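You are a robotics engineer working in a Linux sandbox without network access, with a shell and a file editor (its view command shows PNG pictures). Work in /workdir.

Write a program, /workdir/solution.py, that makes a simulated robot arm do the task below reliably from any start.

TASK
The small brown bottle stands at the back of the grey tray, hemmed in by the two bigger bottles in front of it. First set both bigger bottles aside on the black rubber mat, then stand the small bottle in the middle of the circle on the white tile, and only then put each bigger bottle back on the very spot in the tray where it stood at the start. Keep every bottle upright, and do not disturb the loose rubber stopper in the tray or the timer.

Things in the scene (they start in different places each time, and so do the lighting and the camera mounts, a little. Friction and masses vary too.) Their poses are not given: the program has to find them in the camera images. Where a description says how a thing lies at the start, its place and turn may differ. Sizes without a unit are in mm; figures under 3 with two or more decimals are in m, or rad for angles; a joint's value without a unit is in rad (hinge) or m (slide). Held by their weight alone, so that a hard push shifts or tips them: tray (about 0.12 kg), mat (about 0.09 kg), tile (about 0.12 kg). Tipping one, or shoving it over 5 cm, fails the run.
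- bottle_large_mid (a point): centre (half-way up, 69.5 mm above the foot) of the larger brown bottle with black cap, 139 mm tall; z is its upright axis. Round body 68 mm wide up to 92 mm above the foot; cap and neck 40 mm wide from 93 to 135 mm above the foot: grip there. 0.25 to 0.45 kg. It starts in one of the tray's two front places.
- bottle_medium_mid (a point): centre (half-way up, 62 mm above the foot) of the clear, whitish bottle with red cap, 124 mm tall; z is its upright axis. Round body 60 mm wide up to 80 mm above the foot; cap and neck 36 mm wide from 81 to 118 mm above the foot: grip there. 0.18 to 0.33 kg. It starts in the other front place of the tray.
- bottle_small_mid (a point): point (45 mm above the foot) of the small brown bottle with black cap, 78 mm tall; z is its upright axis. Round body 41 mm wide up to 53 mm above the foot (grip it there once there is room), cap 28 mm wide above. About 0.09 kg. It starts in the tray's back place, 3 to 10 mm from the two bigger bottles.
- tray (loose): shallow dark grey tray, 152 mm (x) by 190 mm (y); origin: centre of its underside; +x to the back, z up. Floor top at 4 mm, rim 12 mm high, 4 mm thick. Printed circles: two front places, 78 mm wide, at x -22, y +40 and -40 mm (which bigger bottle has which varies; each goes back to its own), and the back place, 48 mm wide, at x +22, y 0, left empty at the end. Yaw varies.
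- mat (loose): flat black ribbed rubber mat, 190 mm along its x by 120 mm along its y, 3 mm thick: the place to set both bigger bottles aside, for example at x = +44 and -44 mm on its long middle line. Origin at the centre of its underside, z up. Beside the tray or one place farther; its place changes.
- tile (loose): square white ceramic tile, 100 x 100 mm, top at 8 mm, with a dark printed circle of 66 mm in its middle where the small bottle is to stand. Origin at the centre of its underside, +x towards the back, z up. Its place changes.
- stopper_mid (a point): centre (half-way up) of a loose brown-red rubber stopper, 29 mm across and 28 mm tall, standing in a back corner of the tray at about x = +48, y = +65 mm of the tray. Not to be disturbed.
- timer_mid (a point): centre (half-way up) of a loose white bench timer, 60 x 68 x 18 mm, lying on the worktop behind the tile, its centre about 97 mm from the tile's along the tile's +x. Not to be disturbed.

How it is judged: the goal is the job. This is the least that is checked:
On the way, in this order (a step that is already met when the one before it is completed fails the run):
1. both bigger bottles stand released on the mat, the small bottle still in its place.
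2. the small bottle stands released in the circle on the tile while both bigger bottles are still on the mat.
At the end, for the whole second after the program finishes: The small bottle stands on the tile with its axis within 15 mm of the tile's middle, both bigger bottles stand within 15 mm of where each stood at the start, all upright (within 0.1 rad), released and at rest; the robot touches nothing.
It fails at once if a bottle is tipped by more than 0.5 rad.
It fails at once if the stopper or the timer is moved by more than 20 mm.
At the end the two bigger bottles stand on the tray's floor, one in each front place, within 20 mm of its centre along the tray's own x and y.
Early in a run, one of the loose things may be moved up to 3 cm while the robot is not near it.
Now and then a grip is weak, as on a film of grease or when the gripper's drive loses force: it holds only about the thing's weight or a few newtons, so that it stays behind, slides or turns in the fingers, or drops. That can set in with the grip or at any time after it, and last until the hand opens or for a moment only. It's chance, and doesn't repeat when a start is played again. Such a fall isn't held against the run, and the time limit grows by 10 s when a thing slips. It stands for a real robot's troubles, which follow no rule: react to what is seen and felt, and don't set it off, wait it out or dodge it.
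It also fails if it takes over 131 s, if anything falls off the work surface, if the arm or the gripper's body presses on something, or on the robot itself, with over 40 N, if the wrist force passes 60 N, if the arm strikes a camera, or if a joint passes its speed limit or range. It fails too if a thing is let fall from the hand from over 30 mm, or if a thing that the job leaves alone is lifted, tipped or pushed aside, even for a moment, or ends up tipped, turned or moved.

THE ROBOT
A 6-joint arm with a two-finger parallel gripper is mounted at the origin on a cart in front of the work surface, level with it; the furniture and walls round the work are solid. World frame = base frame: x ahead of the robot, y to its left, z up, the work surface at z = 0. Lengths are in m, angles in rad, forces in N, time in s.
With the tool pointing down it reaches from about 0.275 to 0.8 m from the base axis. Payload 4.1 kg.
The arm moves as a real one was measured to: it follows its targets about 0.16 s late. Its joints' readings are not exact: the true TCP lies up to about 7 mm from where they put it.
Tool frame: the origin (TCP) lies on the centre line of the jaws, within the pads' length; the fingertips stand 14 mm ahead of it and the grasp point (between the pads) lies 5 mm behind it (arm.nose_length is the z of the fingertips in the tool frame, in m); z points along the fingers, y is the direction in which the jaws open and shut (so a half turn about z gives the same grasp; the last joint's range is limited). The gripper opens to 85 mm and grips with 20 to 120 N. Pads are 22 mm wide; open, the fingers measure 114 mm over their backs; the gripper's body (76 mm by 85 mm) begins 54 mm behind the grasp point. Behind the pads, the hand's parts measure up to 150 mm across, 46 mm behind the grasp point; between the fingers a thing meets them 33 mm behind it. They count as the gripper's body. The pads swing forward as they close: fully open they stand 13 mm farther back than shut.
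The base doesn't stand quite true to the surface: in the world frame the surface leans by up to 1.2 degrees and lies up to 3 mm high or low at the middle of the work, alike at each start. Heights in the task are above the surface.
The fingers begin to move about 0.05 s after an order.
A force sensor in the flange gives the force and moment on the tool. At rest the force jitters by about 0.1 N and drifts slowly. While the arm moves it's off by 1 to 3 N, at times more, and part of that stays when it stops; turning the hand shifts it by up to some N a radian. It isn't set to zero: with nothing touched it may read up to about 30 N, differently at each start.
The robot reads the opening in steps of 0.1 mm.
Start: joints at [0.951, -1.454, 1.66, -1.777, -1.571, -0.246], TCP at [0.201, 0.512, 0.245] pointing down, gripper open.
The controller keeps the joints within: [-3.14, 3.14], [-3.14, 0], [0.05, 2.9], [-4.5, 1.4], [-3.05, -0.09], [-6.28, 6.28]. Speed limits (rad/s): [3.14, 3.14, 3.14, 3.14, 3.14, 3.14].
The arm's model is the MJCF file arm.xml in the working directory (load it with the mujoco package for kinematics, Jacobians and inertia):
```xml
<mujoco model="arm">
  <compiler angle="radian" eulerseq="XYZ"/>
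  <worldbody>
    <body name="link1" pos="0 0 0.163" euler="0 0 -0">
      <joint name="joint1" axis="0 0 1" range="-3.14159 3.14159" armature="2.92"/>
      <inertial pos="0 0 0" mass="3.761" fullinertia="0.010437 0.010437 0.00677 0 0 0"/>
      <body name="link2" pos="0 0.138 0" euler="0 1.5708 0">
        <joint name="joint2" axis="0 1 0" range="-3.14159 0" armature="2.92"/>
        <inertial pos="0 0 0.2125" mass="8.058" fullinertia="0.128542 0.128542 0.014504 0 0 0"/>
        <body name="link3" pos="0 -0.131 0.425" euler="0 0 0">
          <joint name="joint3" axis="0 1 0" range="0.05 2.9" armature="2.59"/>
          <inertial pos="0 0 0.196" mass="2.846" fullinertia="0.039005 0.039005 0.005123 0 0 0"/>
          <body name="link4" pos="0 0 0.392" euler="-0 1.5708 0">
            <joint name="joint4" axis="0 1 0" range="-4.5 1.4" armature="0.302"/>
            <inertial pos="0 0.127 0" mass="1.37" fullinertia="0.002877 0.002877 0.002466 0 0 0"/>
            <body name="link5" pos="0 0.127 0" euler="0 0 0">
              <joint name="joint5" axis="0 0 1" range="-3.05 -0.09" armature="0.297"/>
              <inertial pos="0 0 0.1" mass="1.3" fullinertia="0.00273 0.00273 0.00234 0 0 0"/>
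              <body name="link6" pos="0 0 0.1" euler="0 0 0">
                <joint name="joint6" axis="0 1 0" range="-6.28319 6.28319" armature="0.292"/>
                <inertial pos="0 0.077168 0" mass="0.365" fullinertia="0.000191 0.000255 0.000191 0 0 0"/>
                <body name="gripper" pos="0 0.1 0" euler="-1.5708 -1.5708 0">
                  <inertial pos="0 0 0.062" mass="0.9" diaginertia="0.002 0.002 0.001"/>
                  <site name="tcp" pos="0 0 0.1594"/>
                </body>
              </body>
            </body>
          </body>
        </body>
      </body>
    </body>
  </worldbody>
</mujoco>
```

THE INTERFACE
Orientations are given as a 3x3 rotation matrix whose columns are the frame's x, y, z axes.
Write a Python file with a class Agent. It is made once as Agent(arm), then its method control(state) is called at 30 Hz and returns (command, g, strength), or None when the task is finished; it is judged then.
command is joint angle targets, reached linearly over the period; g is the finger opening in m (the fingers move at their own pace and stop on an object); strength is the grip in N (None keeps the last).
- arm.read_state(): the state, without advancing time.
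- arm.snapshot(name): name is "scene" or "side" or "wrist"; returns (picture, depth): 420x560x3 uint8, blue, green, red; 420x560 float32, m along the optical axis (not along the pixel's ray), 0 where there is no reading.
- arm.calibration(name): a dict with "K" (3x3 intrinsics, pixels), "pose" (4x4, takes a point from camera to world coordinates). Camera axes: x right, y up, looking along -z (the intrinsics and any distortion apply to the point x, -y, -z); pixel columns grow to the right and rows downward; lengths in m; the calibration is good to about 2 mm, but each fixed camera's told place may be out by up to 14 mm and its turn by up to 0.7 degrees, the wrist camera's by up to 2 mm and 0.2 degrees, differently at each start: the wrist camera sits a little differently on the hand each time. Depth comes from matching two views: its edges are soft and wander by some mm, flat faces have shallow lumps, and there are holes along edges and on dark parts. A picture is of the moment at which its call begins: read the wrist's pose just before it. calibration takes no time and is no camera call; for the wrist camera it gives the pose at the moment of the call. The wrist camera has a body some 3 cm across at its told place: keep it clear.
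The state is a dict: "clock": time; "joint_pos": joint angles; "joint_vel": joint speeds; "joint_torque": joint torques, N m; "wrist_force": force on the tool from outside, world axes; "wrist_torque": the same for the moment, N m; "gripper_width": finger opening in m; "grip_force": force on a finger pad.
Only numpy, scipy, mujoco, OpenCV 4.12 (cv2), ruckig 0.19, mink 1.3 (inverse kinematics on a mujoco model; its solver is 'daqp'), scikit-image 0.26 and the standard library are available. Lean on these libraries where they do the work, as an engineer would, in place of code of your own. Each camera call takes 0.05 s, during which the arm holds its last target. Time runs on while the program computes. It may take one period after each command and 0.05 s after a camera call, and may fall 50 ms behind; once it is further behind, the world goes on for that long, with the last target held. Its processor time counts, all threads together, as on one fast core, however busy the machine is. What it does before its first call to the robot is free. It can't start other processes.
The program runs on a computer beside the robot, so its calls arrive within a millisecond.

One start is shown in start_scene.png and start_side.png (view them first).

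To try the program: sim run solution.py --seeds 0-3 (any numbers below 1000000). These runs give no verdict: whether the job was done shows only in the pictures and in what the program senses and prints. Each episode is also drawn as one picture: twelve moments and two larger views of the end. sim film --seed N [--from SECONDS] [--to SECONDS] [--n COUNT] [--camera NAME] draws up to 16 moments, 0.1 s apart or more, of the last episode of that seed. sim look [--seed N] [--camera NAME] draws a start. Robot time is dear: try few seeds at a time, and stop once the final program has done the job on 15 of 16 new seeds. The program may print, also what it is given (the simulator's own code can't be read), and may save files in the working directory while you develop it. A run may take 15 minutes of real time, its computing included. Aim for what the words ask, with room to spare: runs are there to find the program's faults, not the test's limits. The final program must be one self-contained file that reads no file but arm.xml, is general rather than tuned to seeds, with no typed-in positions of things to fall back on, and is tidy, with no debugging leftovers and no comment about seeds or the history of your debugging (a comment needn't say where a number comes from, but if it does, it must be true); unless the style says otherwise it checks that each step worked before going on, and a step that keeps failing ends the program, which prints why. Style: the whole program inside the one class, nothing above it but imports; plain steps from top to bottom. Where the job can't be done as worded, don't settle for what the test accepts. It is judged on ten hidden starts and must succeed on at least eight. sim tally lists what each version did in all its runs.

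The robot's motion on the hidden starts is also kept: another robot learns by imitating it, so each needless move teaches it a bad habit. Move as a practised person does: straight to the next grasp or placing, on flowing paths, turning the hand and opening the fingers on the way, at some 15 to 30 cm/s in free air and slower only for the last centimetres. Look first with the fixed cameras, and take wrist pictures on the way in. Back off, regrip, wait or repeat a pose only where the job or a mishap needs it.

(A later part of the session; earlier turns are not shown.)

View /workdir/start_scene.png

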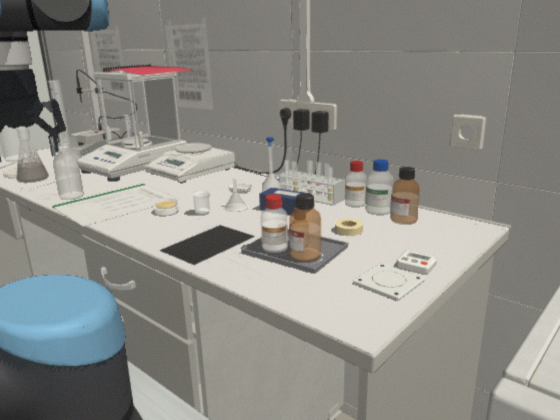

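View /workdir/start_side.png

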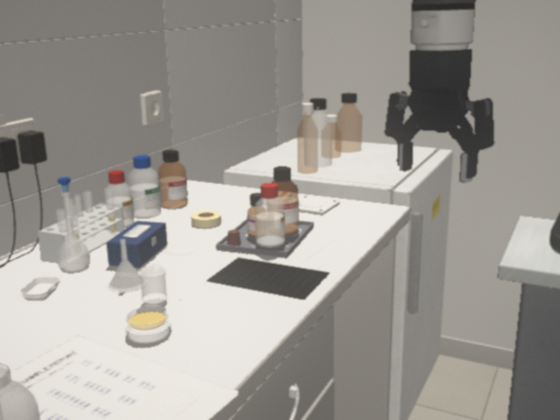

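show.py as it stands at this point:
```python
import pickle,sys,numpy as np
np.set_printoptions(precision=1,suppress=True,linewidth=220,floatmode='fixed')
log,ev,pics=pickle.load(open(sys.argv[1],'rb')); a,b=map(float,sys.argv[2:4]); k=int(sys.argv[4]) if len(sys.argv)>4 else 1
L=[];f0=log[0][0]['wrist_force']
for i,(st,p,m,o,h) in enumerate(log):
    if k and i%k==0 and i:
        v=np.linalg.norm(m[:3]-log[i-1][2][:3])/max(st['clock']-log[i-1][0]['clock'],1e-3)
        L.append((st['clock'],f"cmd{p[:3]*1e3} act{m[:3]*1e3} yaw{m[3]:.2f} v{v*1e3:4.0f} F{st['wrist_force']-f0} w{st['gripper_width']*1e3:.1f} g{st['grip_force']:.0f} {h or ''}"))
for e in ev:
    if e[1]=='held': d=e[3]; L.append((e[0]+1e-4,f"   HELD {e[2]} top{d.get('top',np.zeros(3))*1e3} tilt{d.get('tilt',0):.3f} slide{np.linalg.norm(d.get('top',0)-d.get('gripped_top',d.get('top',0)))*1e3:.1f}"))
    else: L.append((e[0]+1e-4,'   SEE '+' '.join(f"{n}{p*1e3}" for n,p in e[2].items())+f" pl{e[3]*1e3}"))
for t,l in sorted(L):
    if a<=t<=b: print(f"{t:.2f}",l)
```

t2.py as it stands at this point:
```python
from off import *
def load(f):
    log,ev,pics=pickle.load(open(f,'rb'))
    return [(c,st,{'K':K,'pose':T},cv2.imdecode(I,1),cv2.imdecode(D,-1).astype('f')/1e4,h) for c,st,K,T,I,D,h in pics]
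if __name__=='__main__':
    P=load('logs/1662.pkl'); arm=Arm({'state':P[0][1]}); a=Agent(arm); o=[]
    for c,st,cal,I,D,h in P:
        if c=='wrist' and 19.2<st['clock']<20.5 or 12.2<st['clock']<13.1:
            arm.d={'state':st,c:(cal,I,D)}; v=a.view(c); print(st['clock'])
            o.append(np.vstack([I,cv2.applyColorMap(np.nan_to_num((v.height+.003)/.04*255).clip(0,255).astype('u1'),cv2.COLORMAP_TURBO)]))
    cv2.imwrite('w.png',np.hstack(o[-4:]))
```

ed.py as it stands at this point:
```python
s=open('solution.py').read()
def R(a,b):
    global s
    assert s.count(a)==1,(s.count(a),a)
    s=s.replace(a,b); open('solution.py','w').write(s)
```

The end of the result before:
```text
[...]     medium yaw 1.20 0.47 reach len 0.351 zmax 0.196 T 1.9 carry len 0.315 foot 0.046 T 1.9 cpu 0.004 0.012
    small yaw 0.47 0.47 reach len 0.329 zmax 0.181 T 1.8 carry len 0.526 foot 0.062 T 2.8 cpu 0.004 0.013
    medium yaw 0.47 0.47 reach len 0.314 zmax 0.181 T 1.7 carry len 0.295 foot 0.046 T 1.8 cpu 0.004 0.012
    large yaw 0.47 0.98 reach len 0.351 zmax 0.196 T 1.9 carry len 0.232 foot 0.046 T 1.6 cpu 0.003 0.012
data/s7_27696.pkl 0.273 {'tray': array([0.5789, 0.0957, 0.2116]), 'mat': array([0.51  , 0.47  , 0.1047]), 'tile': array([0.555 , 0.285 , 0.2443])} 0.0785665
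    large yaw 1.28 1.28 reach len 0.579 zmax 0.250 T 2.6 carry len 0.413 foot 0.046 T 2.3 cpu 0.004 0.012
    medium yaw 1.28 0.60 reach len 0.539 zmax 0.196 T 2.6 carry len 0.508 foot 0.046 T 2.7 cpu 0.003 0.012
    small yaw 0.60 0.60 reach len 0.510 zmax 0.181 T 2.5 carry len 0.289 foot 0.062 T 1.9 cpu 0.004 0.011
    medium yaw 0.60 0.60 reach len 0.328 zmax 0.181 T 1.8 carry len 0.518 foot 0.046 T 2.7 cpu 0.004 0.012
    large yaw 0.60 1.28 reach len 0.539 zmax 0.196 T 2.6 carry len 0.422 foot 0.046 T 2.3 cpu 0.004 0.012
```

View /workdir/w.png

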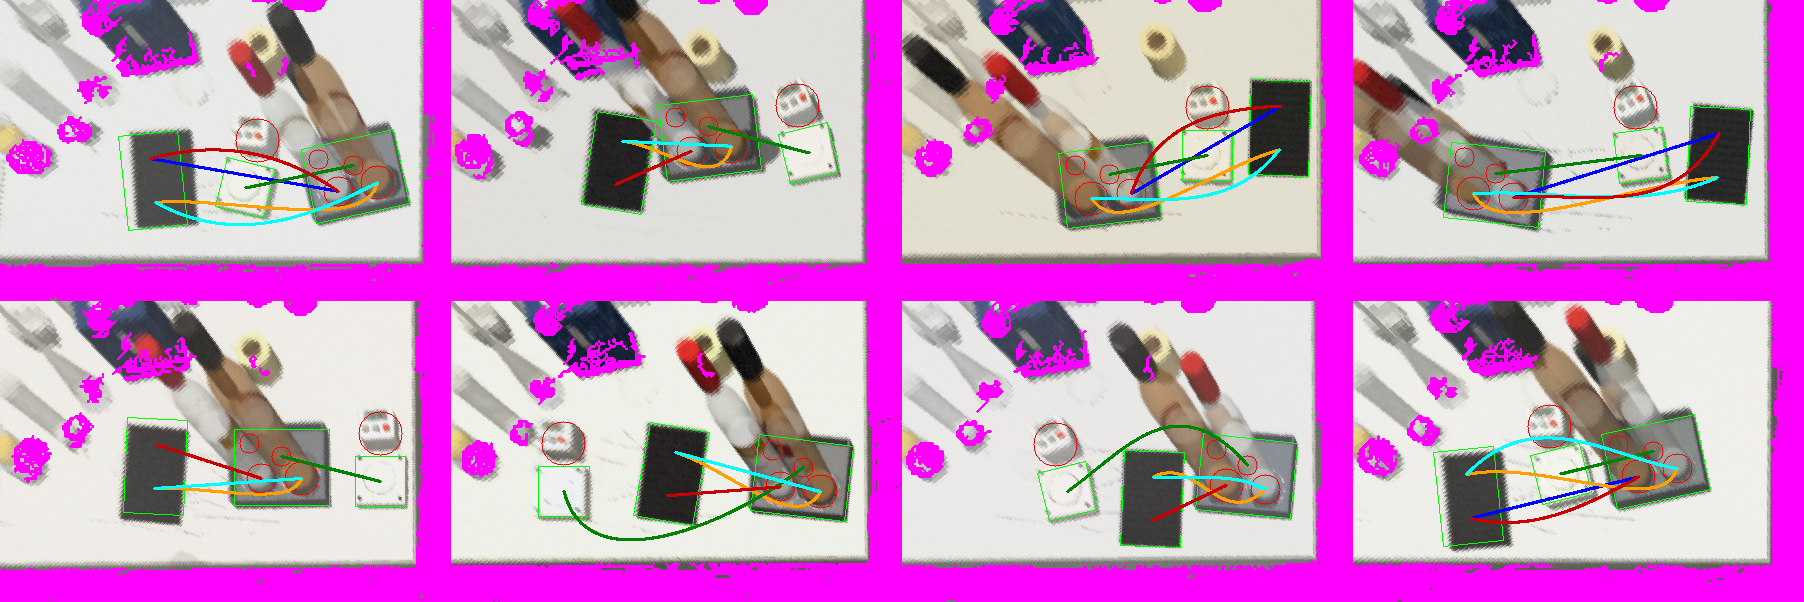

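```bash
cd /workdir; cat > inj_tail.py <<'E'

Dbg=Agent
class Agent(Dbg):
    f=None; n=0
    def carry(s,name,plate,spot):
        s.n+=1; rs=np.random.default_rng(int(abs(s.log[0][0]['wrist_force'][0])*1e4)+s.n)
        s.f=None
        if s.n in (1,3,5,7):
            kind=['lift','blink','drop','drop'][rs.integers(4)]
            s.f=dict(kind=kind,p0=s.measured_pose(),d=rs.uniform(.15,.9)*s.gap(s.pose,s.on_plate(plate,spot)),left=2 if kind=='blink' else 999,on=False)
        return (yield from Dbg.carry(s,name,plate,spot))
    def command(s):
        q,o,g=Dbg.command(s); f=s.f
        if f and s.held:
            m=s.measured_pose()
            if not f['on'] and (f['kind']=='lift' or s.gap(m,f['p0'])>f['d']):
                f['on']=True; s.say(f"INJECT {f['kind']} {s.held.name} at {m[:3].round(3)} ground {np.unique(s.ground(m[None,:2],.03))}")
            if f['on'] and f['left']>0: f['left']-=1; o=s.BOTTLES[s.held.name].width+.001
        elif f and f['on']: s.f=None
        return q,o,g
E
rm logs/*; cat solution.py dbg_tail.py inj_tail.py > inj.py; sim run inj.py --seeds 14-17
```

```text
seed 14: ran (17.43 s, 0.5 s of it while the program computed)
  peaks (forces smoothed over 0.04 s; joint_speed as a share of its limit): {'wrist_N': 5.81, 'joint_speed': 0.21}
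  printed:
      2.9 s: INJECT lift large at [0.467 0.262 0.127] ground [0.004]
      3.0 s: large bottle: the grip lost its force
      3.5 s: the large bottle stands 316.7 mm from its spot on the mat
      6.7 s: the large bottle stands 0.6 mm from its spot on the mat
     11.9 s: INJECT blink medium at [ 0.507 -0.001  0.155] ground [0.    0.003]
     12.0 s: medium bottle: the grip lost its force
     15.9 s: giving up: the medium bottle is not standing anywhere near the hand
    log logs/2179.pkl
seed 15: ran (21.9 s, 0.55 s of it while the program computed)
  peaks (forces smoothed over 0.04 s; joint_speed as a share of its limit): {'wrist_N': 7.01, 'joint_speed': 0.2}
  printed:
      3.2 s: INJECT lift large at [0.507 0.197 0.128] ground [0.004]
      3.4 s: large bottle: the grip lost its force
      3.9 s: the large bottle stands 172.9 mm from its spot on the mat
      6.5 s: the large bottle stands 1.4 mm from its spot on the mat
      8.9 s: INJECT lift medium at [0.492 0.276 0.113] ground [0.004]
      9.1 s: medium bottle: the grip lost its force
      9.6 s: the medium bottle stands 221.6 mm from its spot on the mat
     12.4 s: the medium bottle stands 1.1 mm from its spot on the mat
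     16.0 s: INJECT blink small at [0.521 0.371 0.121] ground [0.    0.008]
     16.2 s: small bottle: the grip lost its force
     20.2 s: giving up: the small bottle is not standing anywhere near the hand
    log logs/0675.pkl
seed 16: ran (9.53 s, 0.37 s of it while the program computed)
  peaks (forces smoothed over 0.04 s; joint_speed as a share of its limit): {'wrist_N': 6.9, 'joint_speed': 0.25}
  printed:
      5.1 s: INJECT drop large at [0.521 0.229 0.168] ground [0.    0.008]
      5.3 s: large bottle: the grip lost its force
      8.1 s: giving up: the large bottle is not standing anywhere near the hand
    log logs/1981.pkl
seed 17: stopped at 22.02 s: the force at the wrist passed 60 N (22.02 s, 0.25 s of it while the program computed)
  peaks (forces smoothed over 0.04 s; joint_speed as a share of its limit): {'wrist_N': 60.18, 'joint_speed': 0.26}
  printed:
      4.6 s: INJECT drop large at [0.612 0.015 0.17 ] ground [0.    0.003 0.012]
      4.8 s: large bottle: the grip lost its force
      6.5 s: the large bottle stands 64.5 mm from its spot on the mat
      9.6 s: the large bottle stands 1.3 mm from its spot on the mat
     13.8 s: INJECT blink medium at [0.566 0.015 0.156] ground [0.    0.003]
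     13.9 s: medium bottle: the grip lost its force
     15.2 s: the medium bottle stands 23.4 mm from its spot on the mat
     17.5 s: the medium bottle stands 0.3 mm from its spot on the mat
     21.6 s: INJECT drop small at [0.558 0.356 0.12 ] ground [0.    0.008]
     21.8 s: small bottle: the grip lost its force
seed 14 drawn, picture: /workdir/pics/film_26_14.png
seed 15 drawn, picture: /workdir/pics/film_26_15.png
seed 16 drawn, picture: /workdir/pics/film_26_16.png
seed 17 drawn, picture: /workdir/pics/film_26_17.png
4 run
```

```bash
cd /workdir; sim film --seed 14 --from 11.8 --to 13.3 --n 16 --camera side; sim film --seed 15 --from 15.9 --to 17.4 --n 16 --camera side;  sim film --seed 16 --from 5.0 --to 6.5 --n 16 --camera side; sim film --seed 17 --from 21.4 --to 22.1 --n 8 --camera side; python show.py logs/2179.pkl 11.8 13.6 1 | cut -c1-150;  python show.py logs/1981.pkl 5 6.2 1 | cut -c1-150; python show.py logs/0675.pkl 15.9 17.2 1 | cut -c1-150
```

```text
picture: /workdir/pics/part_0_14.png
picture: /workdir/pics/part_1_15.png
picture: /workdir/pics/part_2_16.png
picture: /workdir/pics/part_3_17.png
11.82 cmd[513.9 -35.6 154.8] act[504.9   7.2 154.9] yaw0.65 v 270 F[ 0.5  0.8 -3.1] w34.6 g60 medium
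11.86 cmd[515.5 -45.1 153.8] act[506.9  -1.3 154.9] yaw0.63 v 261 F[ 0.3  1.7 -3.0] w34.6 g60 medium
11.89 cmd[516.8 -52.2 151.0] act[508.7  -9.3 154.8] yaw0.62 v 248 F[ 0.4  1.0 -2.5] w34.6 g60 medium
11.89    HELD True top[  0.0   0.0 -16.7] tilt-0.001 slide0.1
11.89    SEE mat[561.8 -57.6  58.5] tile[522.5  96.9  72.4] large[602.7 -55.7   2.5] pl[-6.2 -4.4  4.8]
11.97 cmd[517.4 -53.8 149.6] act[512.6 -28.0 154.5] yaw0.59 v 229 F[ 0.2 -1.5 -0.4] w36.9 g0 medium
12.01 cmd[517.7 -53.9 149.6] act[513.7 -33.8 154.2] yaw0.58 v 177 F[-0.2  0.0  1.3] w37.0 g0 medium
12.04 cmd[517.7 -53.9 149.6] act[514.7 -38.9 153.5] yaw0.58 v 159 F[-0.5  0.0  0.1] w35.6 g0 medium
12.07 cmd[517.7 -53.9 149.6] act[515.5 -43.4 152.5] yaw0.57 v 138 F[-0.9 -1.1 -0.4] w31.1 g0 medium
12.11 cmd[517.7 -53.9 149.6] act[516.1 -46.7 151.6] yaw0.56 v 106 F[-0.1 -0.6 -0.7] w26.2 g0 medium
12.14 cmd[517.7 -53.9 149.6] act[516.6 -49.1 151.0] yaw0.56 v  75 F[-0.2  0.5 -0.6] w21.2 g0 medium
12.18 cmd[517.5 -53.4 149.3] act[516.9 -50.7 150.5] yaw0.56 v  52 F[-0.5  0.3 -0.6] w16.2 g0 medium
12.18    HELD True top[  0.3   0.0 -15.9] tilt-0.001 slide0.9
12.26 cmd[517.3 -52.3 148.4] act[517.4 -52.8 149.8] yaw0.55 v  27 F[-0.1  1.0 -0.6] w3.7 g0 medium
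12.29 cmd[517.1 -51.3 146.8] act[517.5 -53.2 149.7] yaw0.55 v  12 F[-0.3  0.3 -0.1] w0.4 g0 medium
12.32 cmd[516.9 -50.9 144.7] act[517.5 -53.3 149.6] yaw0.55 v   6 F[-0.3  0.4 -0.2] w0.0 g0 medium
12.36 cmd[516.9 -50.7 142.3] act[517.5 -53.1 149.3] yaw0.55 v  12 F[-0.2  0.5  0.5] w0.0 g0 medium
12.39 cmd[516.9 -50.7 139.7] act[517.4 -52.7 148.6] yaw0.55 v  22 F[-0.6  0.7  0.3] w0.0 g0 medium
12.43 cmd[516.9 -50.7 136.9] act[517.3 -52.2 147.6] yaw0.55 v  34 F[ 0.4  0.7 -0.1] w0.0 g0 medium
12.46 cmd[516.9 -50.7 133.7] act[517.2 -51.8 146.2] yaw0.55 v  45 F[0.2 0.8 0.3] w0.0 g0 medium
12.49 cmd[516.9 -50.7 127.9] act[517.2 -51.5 144.5] yaw0.55 v  52 F[-0.1  1.0 -0.2] w0.0 g0 medium
12.53 cmd[516.7 -50.9 123.0] act[517.1 -51.2 142.4] yaw0.55 v  63 F[ 0.6  0.3 -0.0] w0.0 g0 medium
12.53    HELD True top[  1.8   0.0 -22.5] tilt-0.071 slide6.0
12.53    SEE mat[561.4 -57.6  57.5] tile[522.6  96.9  71.6] large[603.1 -55.9   2.6] pl[-6.2 -4.1  4.7]
12.61 cmd[516.3 -51.3 120.2] act[517.0 -50.9 135.5] yaw0.55 v  83 F[-0.4  0.0 -0.6] w0.0 g0 medium
12.64 cmd[515.6 -51.8 117.3] act[517.0 -50.8 132.8] yaw0.55 v  79 F[-0.4  0.9  1.0] w0.0 g0 medium
12.68 cmd[514.9 -52.2 114.3] act[516.9 -50.9 130.2] yaw0.55 v  80 F[0.0 0.5 1.1] w0.0 g0 medium
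12.71 cmd[514.4 -52.4 111.4] act[516.8 -51.0 127.3] yaw0.55 v  85 F[0.2 0.7 0.3] w0.0 g0 medium
12.74 cmd[514.2 -52.4 108.9] act[516.5 -51.2 124.4] yaw0.55 v  88 F[-0.0  1.4 -0.3] w0.0 g0 medium
12.78 cmd[514.2 -52.4 107.1] act[516.0 -51.5 121.5] yaw0.55 v  89 F[0.0 1.8 0.6] w0.0 g0 medium
12.81 cmd[514.2 -52.4 106.4] act[515.6 -51.8 118.6] yaw0.55 v  88 F[-0.3  0.0  0.2] w0.0 g0 medium
12.84 cmd[514.2 -52.4 106.4] act[515.2 -52.0 115.8] yaw0.55 v  85 F[-0.4  0.9 -0.1] w0.0 g0 medium
12.88 cmd[514.2 -52.4 106.4] act[514.8 -52.1 113.3] yaw0.55 v  78 F[ 0.3  1.2 -0.6] w0.0 g0 medium
12.91 cmd[514.2 -52.4 106.4] act[514.5 -52.2 111.1] yaw0.55 v  64 F[-0.9  1.5 -0.6] w0.0 g0 medium
12.94 cmd[514.2 -52.4 106.4] act[514.4 -52.3 109.6] yaw0.55 v  47 F[-1.0  1.2 -0.4] w0.0 g0 medium
12.97 cmd[514.2 -52.4 106.4] act[514.3 -52.3 108.5] yaw0.55 v  33 F[-0.2  1.2 -0.3] w0.0 g0 medium
13.01 cmd[514.2 -52.4 106.4] act[514.3 -52.3 107.8] yaw0.55 v  20 F[-0.4  1.3 -0.6] w0.0 g0 medium
13.04 cmd[514.2 -52.4 106.4] act[514.3 -52.3 107.3] yaw0.55 v  15 F[-0.5  1.2 -0.7] w0.0 g0 
13.07 cmd[514.2 -52.4 106.4] act[514.3 -52.4 107.0] yaw0.55 v  10 F[-0.3  1.3 -0.8] w0.0 g0 
13.11 cmd[514.2 -52.4 106.4] act[514.3 -52.4 106.8] yaw0.55 v   7 F[-0.2  1.2 -0.3] w1.4 g0 
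13.14 cmd[514.2 -52.4 106.4] act[514.2 -52.4 106.6] yaw0.55 v   4 F[-0.4  1.2 -0.2] w5.9 g0 
13.18 cmd[514.2 -52.4 106.4] act[514.2 -52.4 106.5] yaw0.55 v   3 F[-0.7  1.1 -0.2] w10.8 g0 
13.21 cmd[514.2 -52.4 106.4] act[514.2 -52.4 106.5] yaw0.55 v   2 F[-0.3  1.0 -0.3] w15.8 g0 
13.24 cmd[514.2 -52.4 106.4] act[514.2 -52.4 106.5] yaw0.55 v   1 F[-0.6  1.3 -0.4] w20.8 g0 
13.28 cmd[514.2 -52.4 106.4] act[514.2 -52.4 106.4] yaw0.55 v   1 F[-0.5  1.4 -0.1] w25.8 g0 
13.31 cmd[514.2 -52.4 106.4] act[514.2 -52.4 106.4] yaw0.55 v   1 F[-0.4  0.8  0.0] w30.8 g0 
13.34 cmd[514.2 -52.4 106.4] act[514.2 -52.4 106.4] yaw0.55 v   0 F[-0.4  0.9  0.1] w35.8 g0 
13.38 cmd[514.2 -52.4 106.4] act[514.2 -52.4 106.4] yaw0.55 v   0 F[-0.8  1.2 -0.1] w40.8 g0 
13.41 cmd[514.2 -52.4 106.4] act[514.2 -52.4 106.4] yaw0.55 v   0 F[-0.8  1.4 -0.2] w45.8 g0 
13.44 cmd[514.2 -52.4 106.4] act[514.2 -52.4 106.4] yaw0.55 v   0 F[-0.6  0.9 -0.2] w50.6 g0 
13.47 cmd[514.2 -52.4 106.4] act[514.2 -52.4 106.4] yaw0.55 v   0 F[-0.7  1.2 -0.2] w55.6 g0 
13.51 cmd[514.2 -52.4 106.4] act[514.2 -52.4 106.4] yaw0.55 v   0 F[-0.8  0.9  0.2] w60.4 g0 
13.54 cmd[514.2 -52.4 106.4] act[514.2 -52.4 106.4] yaw0.55 v   0 F[-0.4  1.1  0.2] w61.9 g0 
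13.57 cmd[514.2 -52.4 106.4] act[514.2 -52.4 106.4] yaw0.55 v   0 F[-0.6  1.0  0.0] w62.0 g0 
5.03 cmd[530.8 268.2 168.4] act[519.3 220.6 168.4] yaw1.33 v 282 F[ 1.6  2.0 -3.6] w38.2 g60 large
5.06 cmd[533.1 277.4 168.5] act[521.3 228.5 168.3] yaw1.33 v 245 F[-0.6 -2.1 -4.7] w38.2 g60 large
5.09 cmd[535.3 286.4 168.4] act[523.4 236.8 168.2] yaw1.33 v 255 F[-0.3  0.3 -3.6] w38.2 g60 large
5.12 cmd[537.2 293.6 168.4] act[525.6 245.5 168.3] yaw1.33 v 272 F[-0.2 -0.4 -1.1] w39.5 g3 large
5.16 cmd[538.3 297.9 168.4] act[528.0 254.5 168.4] yaw1.33 v 279 F[ 1.3 -0.4  1.6] w40.9 g0 large
5.19 cmd[538.7 299.6 168.4] act[530.3 263.5 168.6] yaw1.33 v 277 F[ 0.1 -0.1  0.2] w41.0 g0 large
5.22 cmd[538.7 299.6 168.4] act[532.4 272.0 168.6] yaw1.33 v 264 F[-0.6 -0.1  0.4] w41.0 g0 large
5.26 cmd[538.7 299.6 168.4] act[534.2 279.6 168.6] yaw1.33 v 233 F[ 0.8 -0.2 -0.1] w41.0 g0 large
5.29 cmd[538.7 299.6 168.4] act[535.6 285.7 168.5] yaw1.33 v 187 F[ 0.3  1.4 -0.6] w41.0 g0 large
5.33 cmd[538.7 299.6 168.4] act[536.6 290.2 168.4] yaw1.33 v 139 F[-1.0  1.9  0.1] w41.0 g0 large
5.36 cmd[538.7 299.6 168.4] act[537.3 293.3 168.3] yaw1.33 v  97 F[-0.1  0.3  0.5] w41.0 g0 large
5.39 cmd[538.7 299.6 168.4] act[537.7 295.5 168.4] yaw1.33 v  66 F[ 0.4 -0.1 -0.2] w41.0 g0 large
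5.42 cmd[538.7 299.6 168.4] act[538.0 296.9 168.3] yaw1.33 v  44 F[ 0.5 -0.1  0.1] w41.0 g0 
5.43    HELD False top[  0.3   0.0 -16.8] tilt-0.000 slide0.1
5.51 cmd[538.7 299.6 168.4] act[538.4 298.7 168.3] yaw1.33 v  22 F[ 0.7 -0.8  0.1] w41.0 g0 
5.54 cmd[538.7 299.6 168.4] act[538.5 299.0 168.3] yaw1.33 v  10 F[ 0.3 -0.3  0.4] w42.4 g0 
5.58 cmd[538.7 299.6 168.4] act[538.6 299.2 168.3] yaw1.33 v   7 F[ 0.5 -0.3  0.4] w46.9 g0 
5.61 cmd[538.7 299.6 168.4] act[538.6 299.4 168.3] yaw1.33 v   4 F[ 0.6 -0.6  0.1] w51.8 g0 
5.64 cmd[538.7 299.6 168.4] act[538.7 299.4 168.3] yaw1.33 v   3 F[ 0.3 -0.5  0.1] w56.7 g0 
5.67 cmd[538.7 299.6 168.4] act[538.7 299.5 168.4] yaw1.33 v   2 F[ 0.5 -0.4  0.3] w61.5 g0 
5.71 cmd[538.7 299.6 168.4] act[538.7 299.5 168.4] yaw1.33 v   1 F[ 0.7 -0.6  0.4] w65.3 g0 
5.74 cmd[538.7 299.6 168.4] act[538.7 299.5 168.4] yaw1.33 v   1 F[ 0.3 -0.5  0.2] w65.9 g0 
5.78 cmd[538.7 299.6 168.4] act[538.7 299.6 168.4] yaw1.33 v   0 F[ 0.5 -0.8  0.0] w66.0 g0 
5.81 cmd[538.7 299.6 168.4] act[538.7 299.6 168.4] yaw1.33 v   0 F[ 0.4 -0.7  0.1] w66.0 g0 
5.84 cmd[538.7 299.6 168.4] act[538.7 299.6 168.4] yaw1.33 v   0 F[ 0.4 -0.3 -0.1] w66.0 g0 
5.88 cmd[538.7 299.6 168.4] act[538.7 299.6 168.4] yaw1.33 v   0 F[ 0.6 -0.4  0.2] w66.0 g0 
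5.91 cmd[538.7 299.6 168.4] act[538.7 299.6 168.4] yaw1.33 v   0 F[ 0.4 -0.8  0.4] w66.0 g0 
5.94 cmd[538.7 299.6 168.9] act[538.7 299.6 168.4] yaw1.33 v   0 F[ 0.4 -0.4  0.1] w66.0 g0 
6.03 cmd[538.7 299.6 170.4] act[538.7 299.6 168.4] yaw1.33 v   0 F[ 0.4 -0.4  0.2] w66.0 g0 
6.06 cmd[538.7 299.6 172.7] act[538.7 299.6 168.4] yaw1.33 v   1 F[ 0.3 -0.3 -0.0] w66.0 g0 
6.09 cmd[538.7 299.5 175.9] act[538.7 299.6 168.5] yaw1.33 v   4 F[ 0.3 -0.5 -0.4] w66.0 g0 
6.12 cmd[538.7 299.5 180.0] act[538.6 299.6 169.0] yaw1.33 v  14 F[-0.2 -0.5 -0.6] w66.0 g0 
6.16 cmd[538.6 299.3 185.0] act[538.6 299.5 169.9] yaw1.33 v  28 F[-0.4 -0.5 -0.6] w66.0 g0 
6.19 cmd[538.6 299.0 190.9] act[538.6 299.5 171.4] yaw1.33 v  46 F[-0.8 -0.4 -1.4] w66.0 g0 
15.97 cmd[513.1 409.1 120.8] act[522.8 362.9 120.8] yaw0.43 v 282 F[0.5 0.0 0.7] w38.5 g60 small
16.01 cmd[511.2 416.6 120.7] act[521.2 370.9 120.7] yaw0.43 v 245 F[-0.3 -4.2 -0.0] w38.5 g60 small
16.04 cmd[509.6 423.2 120.5] act[519.6 379.1 120.7] yaw0.43 v 250 F[ 0.3 -2.0 -0.6] w38.5 g60 small
16.07 cmd[508.3 428.9 120.1] act[517.9 387.6 120.7] yaw0.43 v 260 F[-0.0 -0.5  0.4] w39.9 g19 small
16.11 cmd[507.6 432.5 119.5] act[516.2 395.9 120.7] yaw0.43 v 256 F[ 0.2 -0.5  0.2] w41.8 g0 small
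16.14 cmd[507.4 433.5 119.2] act[514.4 403.9 120.7] yaw0.43 v 244 F[ 0.5 -0.5  0.6] w40.6 g0 small
16.18 cmd[507.4 433.5 119.2] act[512.7 411.2 120.6] yaw0.43 v 225 F[ 1.0 -1.2 -0.4] w36.1 g0 small
16.21 cmd[507.4 433.5 119.2] act[511.3 417.5 120.4] yaw0.43 v 195 F[0.8 1.1 0.3] w31.2 g0 small
16.24 cmd[507.4 433.5 119.2] act[510.0 422.5 120.0] yaw0.43 v 154 F[ 0.9  1.2 -0.2] w26.2 g0 small
16.27 cmd[507.4 433.5 119.2] act[509.1 426.1 119.8] yaw0.43 v 113 F[0.7 0.3 0.4] w21.2 g0 small
16.31 cmd[507.4 433.5 119.2] act[508.5 428.6 119.6] yaw0.43 v  78 F[0.2 0.3 0.1] w16.2 g0 small
16.34 cmd[507.5 433.0 118.9] act[508.1 430.3 119.4] yaw0.43 v  52 F[0.2 0.3 0.2] w11.2 g0 small
16.34    HELD True top[  2.6   0.0 -23.8] tilt-0.002 slide9.1
16.43 cmd[507.7 431.9 118.0] act[507.6 432.4 119.3] yaw0.43 v  26 F[-0.3 -0.8  0.4] w0.4 g0 small
16.46 cmd[507.9 430.9 116.4] act[507.6 432.8 119.2] yaw0.43 v  11 F[-0.2 -0.9  0.3] w0.0 g0 small
16.49 cmd[508.0 430.5 114.3] act[507.5 432.9 119.1] yaw0.43 v   4 F[-0.4 -0.8  0.6] w0.0 g0 small
16.52 cmd[508.0 430.3 112.0] act[507.6 432.7 118.9] yaw0.43 v  11 F[-0.5 -0.6  0.7] w0.0 g0 small
16.56 cmd[508.0 430.3 109.4] act[507.7 432.3 118.3] yaw0.43 v  21 F[ 0.1 -0.7  0.8] w0.0 g0 small
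16.59 cmd[508.0 430.3 106.5] act[507.8 431.8 117.3] yaw0.43 v  33 F[-0.0 -1.7  0.9] w0.0 g0 small
16.62 cmd[508.0 430.3 103.3] act[507.9 431.4 115.9] yaw0.43 v  44 F[ 0.3 -1.1  1.5] w0.0 g0 small
16.66 cmd[508.0 430.3  97.0] act[508.0 431.1 114.1] yaw0.43 v  52 F[ 0.8 -1.6  2.3] w0.0 g0 small
16.69 cmd[508.2 430.4  90.9] act[508.1 430.8 112.1] yaw0.43 v  63 F[ 0.3 -0.7  2.0] w0.0 g0 small
16.69    HELD True top[  2.9   0.0 -28.2] tilt0.042 slide5.2
16.69    SEE tray[520.3 242.2 191.0] tile[504.7 446.2  23.7] pl[-7.6 -5.4  8.4]
16.77 cmd[508.5 430.5  87.7] act[508.1 430.5 105.0] yaw0.43 v  85 F[ 0.3 -0.8  0.5] w0.0 g0 small
16.81 cmd[508.7 430.6  84.4] act[508.1 430.4 102.2] yaw0.43 v  86 F[ 0.4 -1.4  1.2] w0.0 g0 small
16.84 cmd[508.8 430.6  81.2] act[508.2 430.4  99.2] yaw0.43 v  88 F[ 0.8 -1.5  1.3] w0.0 g0 small
16.88 cmd[508.8 430.6  78.4] act[508.3 430.5  96.0] yaw0.43 v  97 F[ 1.2 -1.4  1.3] w0.0 g0 small
16.91 cmd[508.8 430.6  76.0] act[508.5 430.5  92.7] yaw0.43 v 100 F[ 0.8 -1.2 -0.0] w0.0 g0 small
16.94 cmd[508.8 430.6  74.3] act[508.6 430.6  89.4] yaw0.43 v 100 F[ 0.2 -1.5  0.6] w0.0 g0 small
16.98 cmd[508.8 430.6  73.0] act[508.7 430.6  86.1] yaw0.43 v  97 F[ 0.2 -1.9  2.3] w0.0 g0 small
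17.01 cmd[508.8 430.6  72.1] act[508.8 430.6  83.1] yaw0.43 v  91 F[ 0.6 -0.7  1.6] w0.0 g0 small
17.04 cmd[508.8 430.6  72.0] act[508.7 430.6  80.4] yaw0.43 v  81 F[ 1.2 -0.7  0.9] w0.0 g0 small
17.07 cmd[508.8 430.6  72.0] act[508.7 430.6  78.1] yaw0.43 v  69 F[ 0.8 -0.8  0.1] w0.0 g0 small
17.11 cmd[508.8 430.6  72.0] act[508.7 430.6  76.2] yaw0.43 v  57 F[ 0.6 -0.4  0.5] w0.0 g0 small
17.14 cmd[508.8 430.6  72.0] act[508.7 430.5  74.8] yaw0.43 v  43 F[ 1.2 -0.7  0.3] w0.0 g0 small
17.18 cmd[508.8 430.6  72.0] act[508.7 430.5  73.8] yaw0.43 v  30 F[ 0.5 -0.6 -0.2] w0.0 g0 small
```

View /workdir/pics/part_0_14.png

View /workdir/pics/part_1_15.png

View /workdir/pics/part_2_16.png

```bash
cd /workdir; cat > t4.py <<'E'
from t2 import *
import sys
o=[]
for f in sys.argv[1:]:
    P=load(f); o.append(np.hstack([p[3] for p in P[-4:]])); print([p[1]['clock'] for p in P[-4:]])
cv2.imwrite('w.png',np.vstack(o))
E
python t4.py logs/2179.pkl logs/0675.pkl logs/1981.pkl
```

View /workdir/w.png

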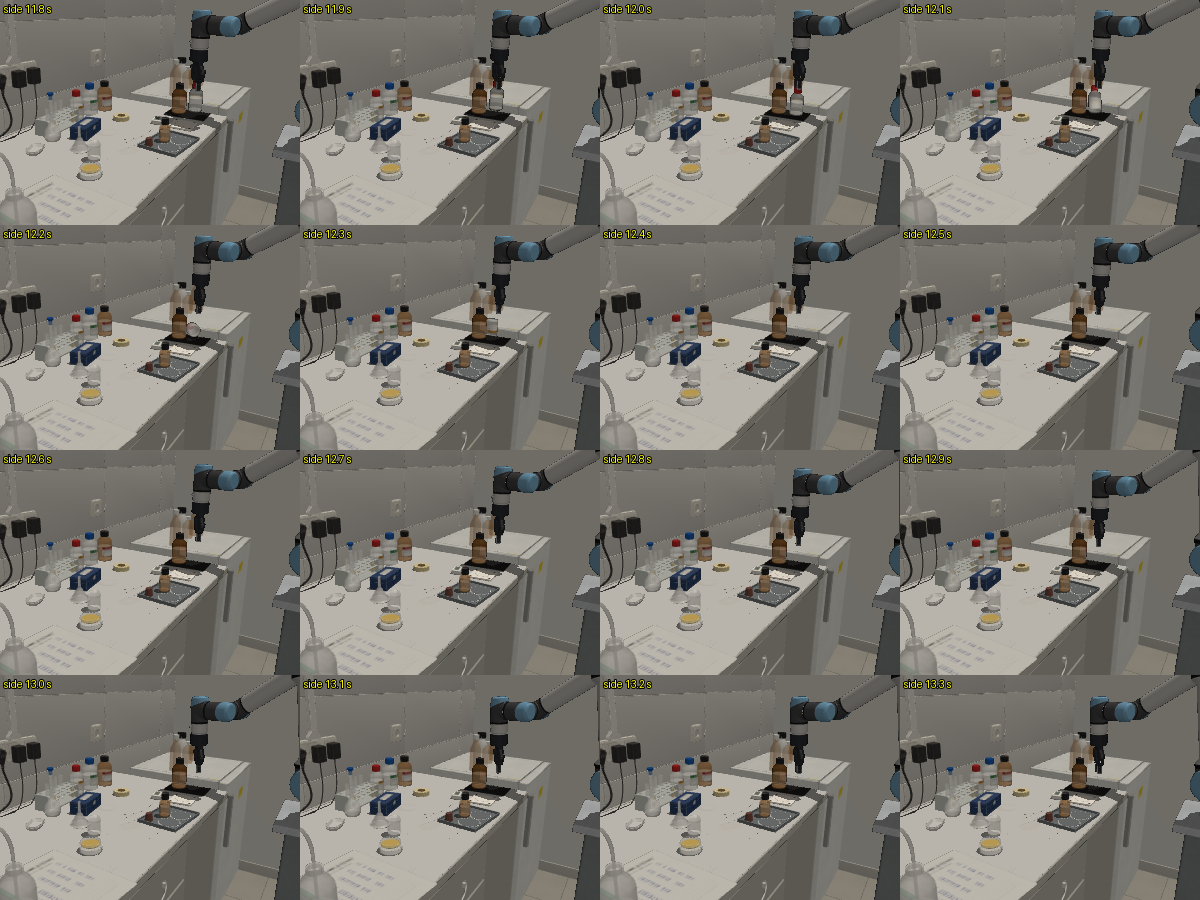

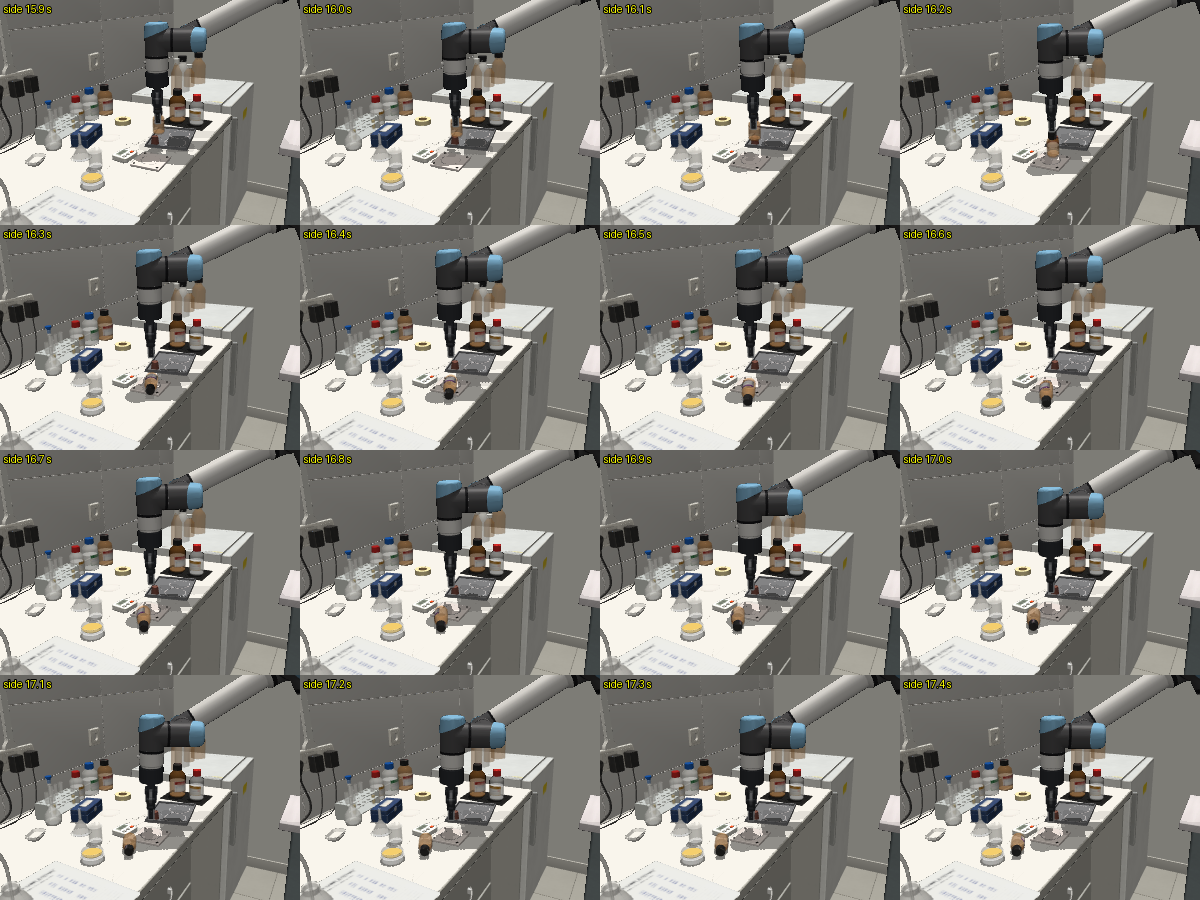

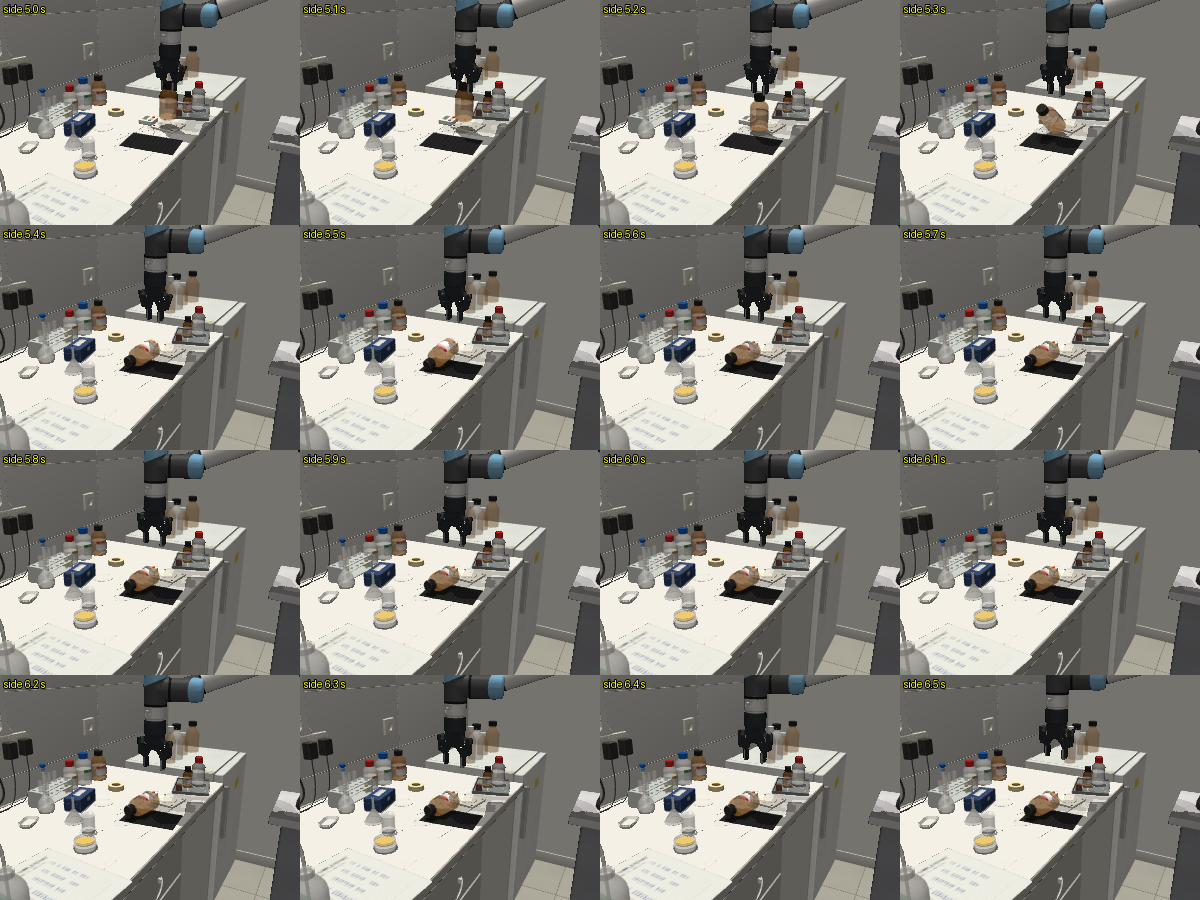

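```text
[12.525, 13.7417, 14.9583, 15.875]
[16.6917, 17.975, 19.3583, 20.2417]
[5.425, 5.9417, 7.1917, 8.075]
```

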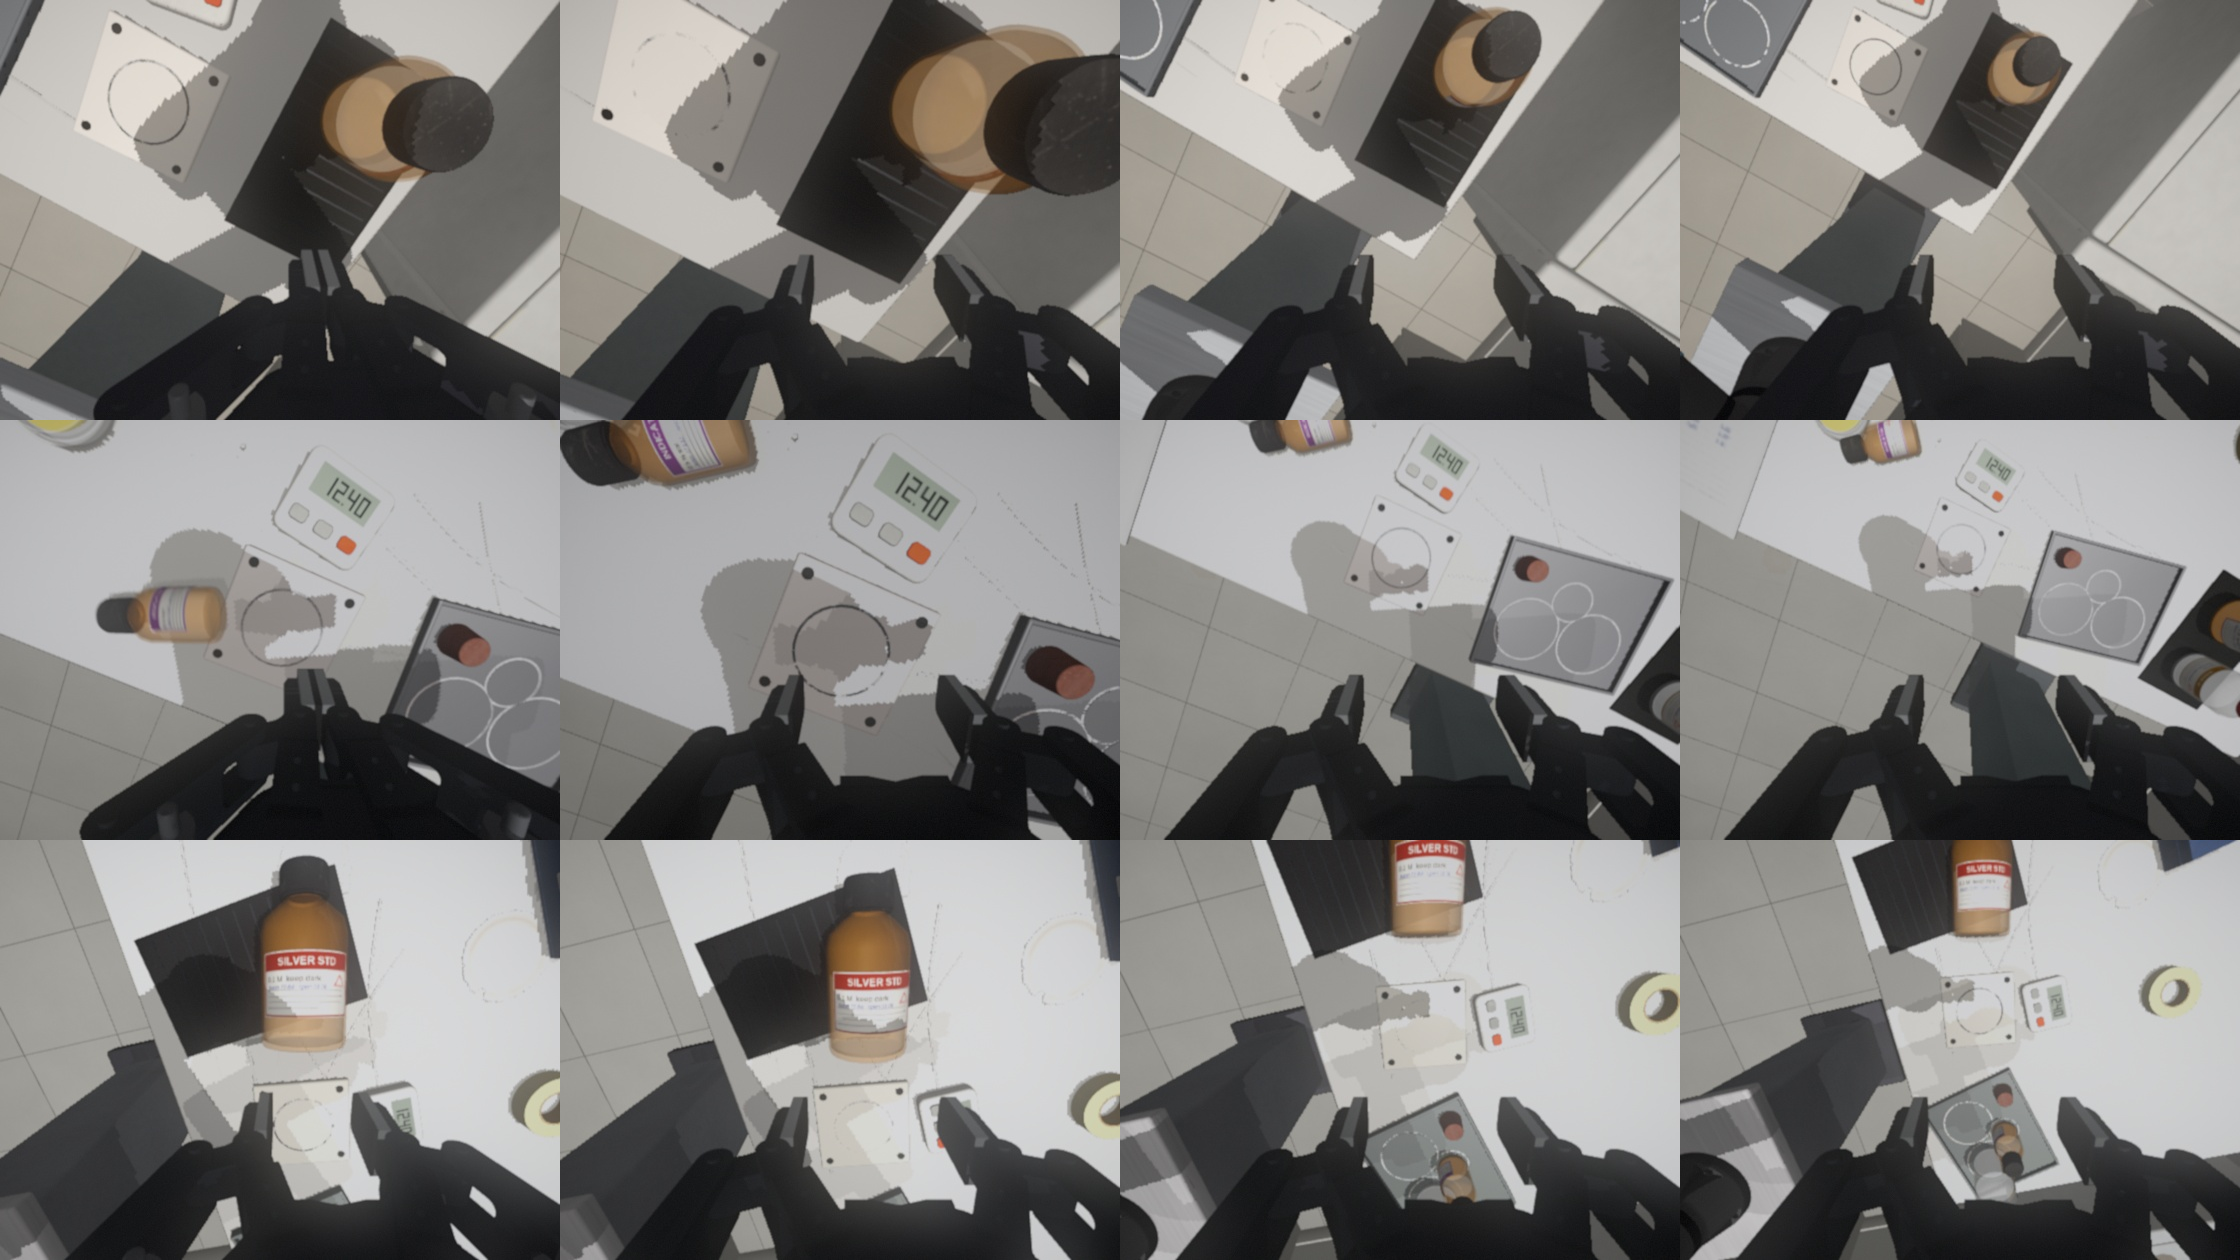

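```bash
cd /workdir; python - <<'E'
from ed import R
R('''        held, bottle = self.held, self.BOTTLES[self.held.name]
        points = view.points[(view.depth''','''        held, bottle = self.held, self.BOTTLES[self.held.name]
        if self.fingers_empty():
            return False
        points = view.points[(view.depth''')
R('''        if self.state["gripper_width"] < held.width - 0.004:
            return "it left the fingers"
''','''        if abs(self.state["gripper_width"] - held.width) > 0.002:
            return "it shifted in the fingers"
''')
R('''    def carry(self''','''    def fingers_empty(self):
        return self.state["gripper_width"] < 2 * self.BOTTLES[self.held.name].cap - 0.006

    def carry(self''')
R("self.smooth([self.pose, above, aim()], 0.004), aim)","self.smooth([self.pose, above, aim()], 0.004), aim, watch=self.fingers_empty)")
E
cat > inj_tail.py <<'E'

Dbg=Agent
class Agent(Dbg):
    f=None; n=0
    def carry(s,name,plate,spot):
        s.n+=1; rs=np.random.default_rng(int(abs(s.log[0][0]['wrist_force'][0])*1e4)+s.n)
        s.f=None
        if s.n in (1,3,5,7):
            kind=['lean','slide','lift','slide'][(s.n//2+int(abs(s.log[0][0]['wrist_force'][0])*1e4))%4]
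            if kind=='lean':
                r=s.BOTTLES[name].body; sg=np.sign(s.plates['mat'][1]-s.plates['tray'][1])
                pl,sp=('tile',(-.05-.5*r,0)) if name=='small' or s.n<6 else ('tray',(-.076+.5*r,0))
                yaw=s.pose[3]; h=.008 if pl=='tile' else .012
                aim=lambda: s.pose_to_stand(np.r_[s.on_plate(pl,sp),h],yaw)
                s.say(f'INJECT lean {name} {pl}')
                yield from s.follow(s.plan_carry(name,aim()),aim); yield from s.settle(.001); return 'leant'
            s.f=dict(kind=kind,p0=s.measured_pose(),d=rs.uniform(.05,.6)*s.gap(s.pose,s.on_plate(plate,spot)),on=False,o=s.held.width+.0009)
        return (yield from Dbg.carry(s,name,plate,spot))
    def grip_trouble(s):
        s.true=s.state['grip_force']; st=s.state; s.state=dict(st,grip_force=60,gripper_width=st['gripper_width'] if st['gripper_width']<s.held.width else s.held.width)
        r=Dbg.grip_trouble(s); s.state=st; return r
    def command(s):
        q,o,g=Dbg.command(s); f=s.f
        if f and s.held:
            m=s.measured_pose()
            if not f['on'] and (f['kind']=='lift' or s.gap(m,f['p0'])>f['d']):
                f['on']=True; s.say(f"INJECT {f['kind']} {s.held.name} at {m[:3].round(3)}")
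            if f['on']:
                if f['kind']=='lift': f['o']=s.BOTTLES[s.held.name].width
                elif s.state['grip_force']>{'large':3,'medium':2.3,'small':1}[s.held.name]: f['o']+=.00002+.000003*min(20,s.state['grip_force'])
                o=f['o']
        elif f and f['on']: s.f=None
        return q,o,g
E
rm logs/*; cat solution.py dbg_tail.py inj_tail.py > inj.py; sim run inj.py --seeds 18-21
```

```text
seed 18: stopped at 11.52 s: the force at the wrist passed 60 N (11.52 s, 0.12 s of it while the program computed)
  peaks (forces smoothed over 0.04 s; joint_speed as a share of its limit): {'wrist_N': 60.75, 'joint_speed': 0.21}
  printed:
      3.2 s: INJECT lift large at [0.477 0.126 0.128]
      3.6 s: large bottle: it slid in the fingers
      4.2 s: the large bottle stands 180.0 mm from its spot on the mat
      7.2 s: the large bottle stands 0.7 mm from its spot on the mat
     10.7 s: INJECT slide medium at [0.459 0.115 0.156]
     11.4 s: medium bottle: the hand met something
seed 19: ran (38.89 s, 0.74 s of it while the program computed)
  peaks (forces smoothed over 0.04 s; joint_speed as a share of its limit): {'wrist_N': 6.73, 'joint_speed': 0.29}
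  printed:
      2.6 s: INJECT lift medium at [0.497 0.392 0.112]
      5.4 s: the medium bottle stands 1.1 mm from its spot on the mat
     11.7 s: the large bottle stands 0.9 mm from its spot on the mat
     15.1 s: small bottle: it slid in the fingers
     16.3 s: the small bottle stands 228.1 mm from its spot on the tile
     19.3 s: the small bottle stands 1.3 mm from its spot on the tile
     21.5 s: INJECT lean large tile
     23.5 s: large bottle: leant
     25.3 s: the large bottle stands 254.3 mm from its spot on the tray
     29.0 s: the large bottle stands 1.9 mm from its spot on the tray
     33.4 s: INJECT slide medium at [0.615 0.17  0.153]
     34.1 s: medium bottle: it left the fingers
     37.0 s: giving up: the medium bottle is not standing anywhere near the hand
    log logs/1486.pkl
seed 20: ran (35.46 s, 0.71 s of it while the program computed)
  peaks (forces smoothed over 0.04 s; joint_speed as a share of its limit): {'wrist_N': 7.16, 'joint_speed': 0.21}
  printed:
      3.4 s: INJECT lean large tile
      6.2 s: large bottle: leant
      8.0 s: the large bottle stands 470.5 mm from its spot on the mat
     12.9 s: the large bottle stands 2.4 mm from its spot on the mat
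     16.2 s: INJECT slide medium at [0.482 0.229 0.155]
     17.8 s: the medium bottle stands 0.5 mm from its spot on the mat
     22.7 s: the small bottle stands 0.8 mm from its spot on the tile
     26.0 s: INJECT lift medium at [0.516 0.016 0.113]
     28.4 s: the medium bottle stands 0.5 mm from its spot on the tray
     33.0 s: the large bottle stands 1.1 mm from its spot on the tray
     33.9 s: done
    log logs/3734.pkl
seed 21: ran (34.42 s, 0.65 s of it while the program computed)
  peaks (forces smoothed over 0.04 s; joint_speed as a share of its limit): {'wrist_N': 5.92, 'joint_speed': 0.44}
  printed:
      3.8 s: INJECT lift medium at [0.602 0.063 0.113]
      5.8 s: the medium bottle stands 0.2 mm from its spot on the mat
     10.6 s: the large bottle stands 0.2 mm from its spot on the mat
     14.3 s: INJECT slide small at [0.743 0.091 0.12 ]
     16.5 s: the small bottle stands 0.6 mm from its spot on the tile
     21.3 s: the large bottle stands 1.1 mm from its spot on the tray
     23.7 s: INJECT lean medium tile
     25.8 s: medium bottle: leant
     27.5 s: the medium bottle stands 377.5 mm from its spot on the tray
     31.8 s: the medium bottle stands 2.0 mm from its spot on the tray
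     32.7 s: done
    log logs/2276.pkl
seed 18 drawn, picture: /workdir/pics/film_30_18.png
seed 19 drawn, picture: /workdir/pics/film_30_19.png
seed 20 drawn, picture: /workdir/pics/film_30_20.png
seed 21 drawn, picture: /workdir/pics/film_30_21.png
4 run
```

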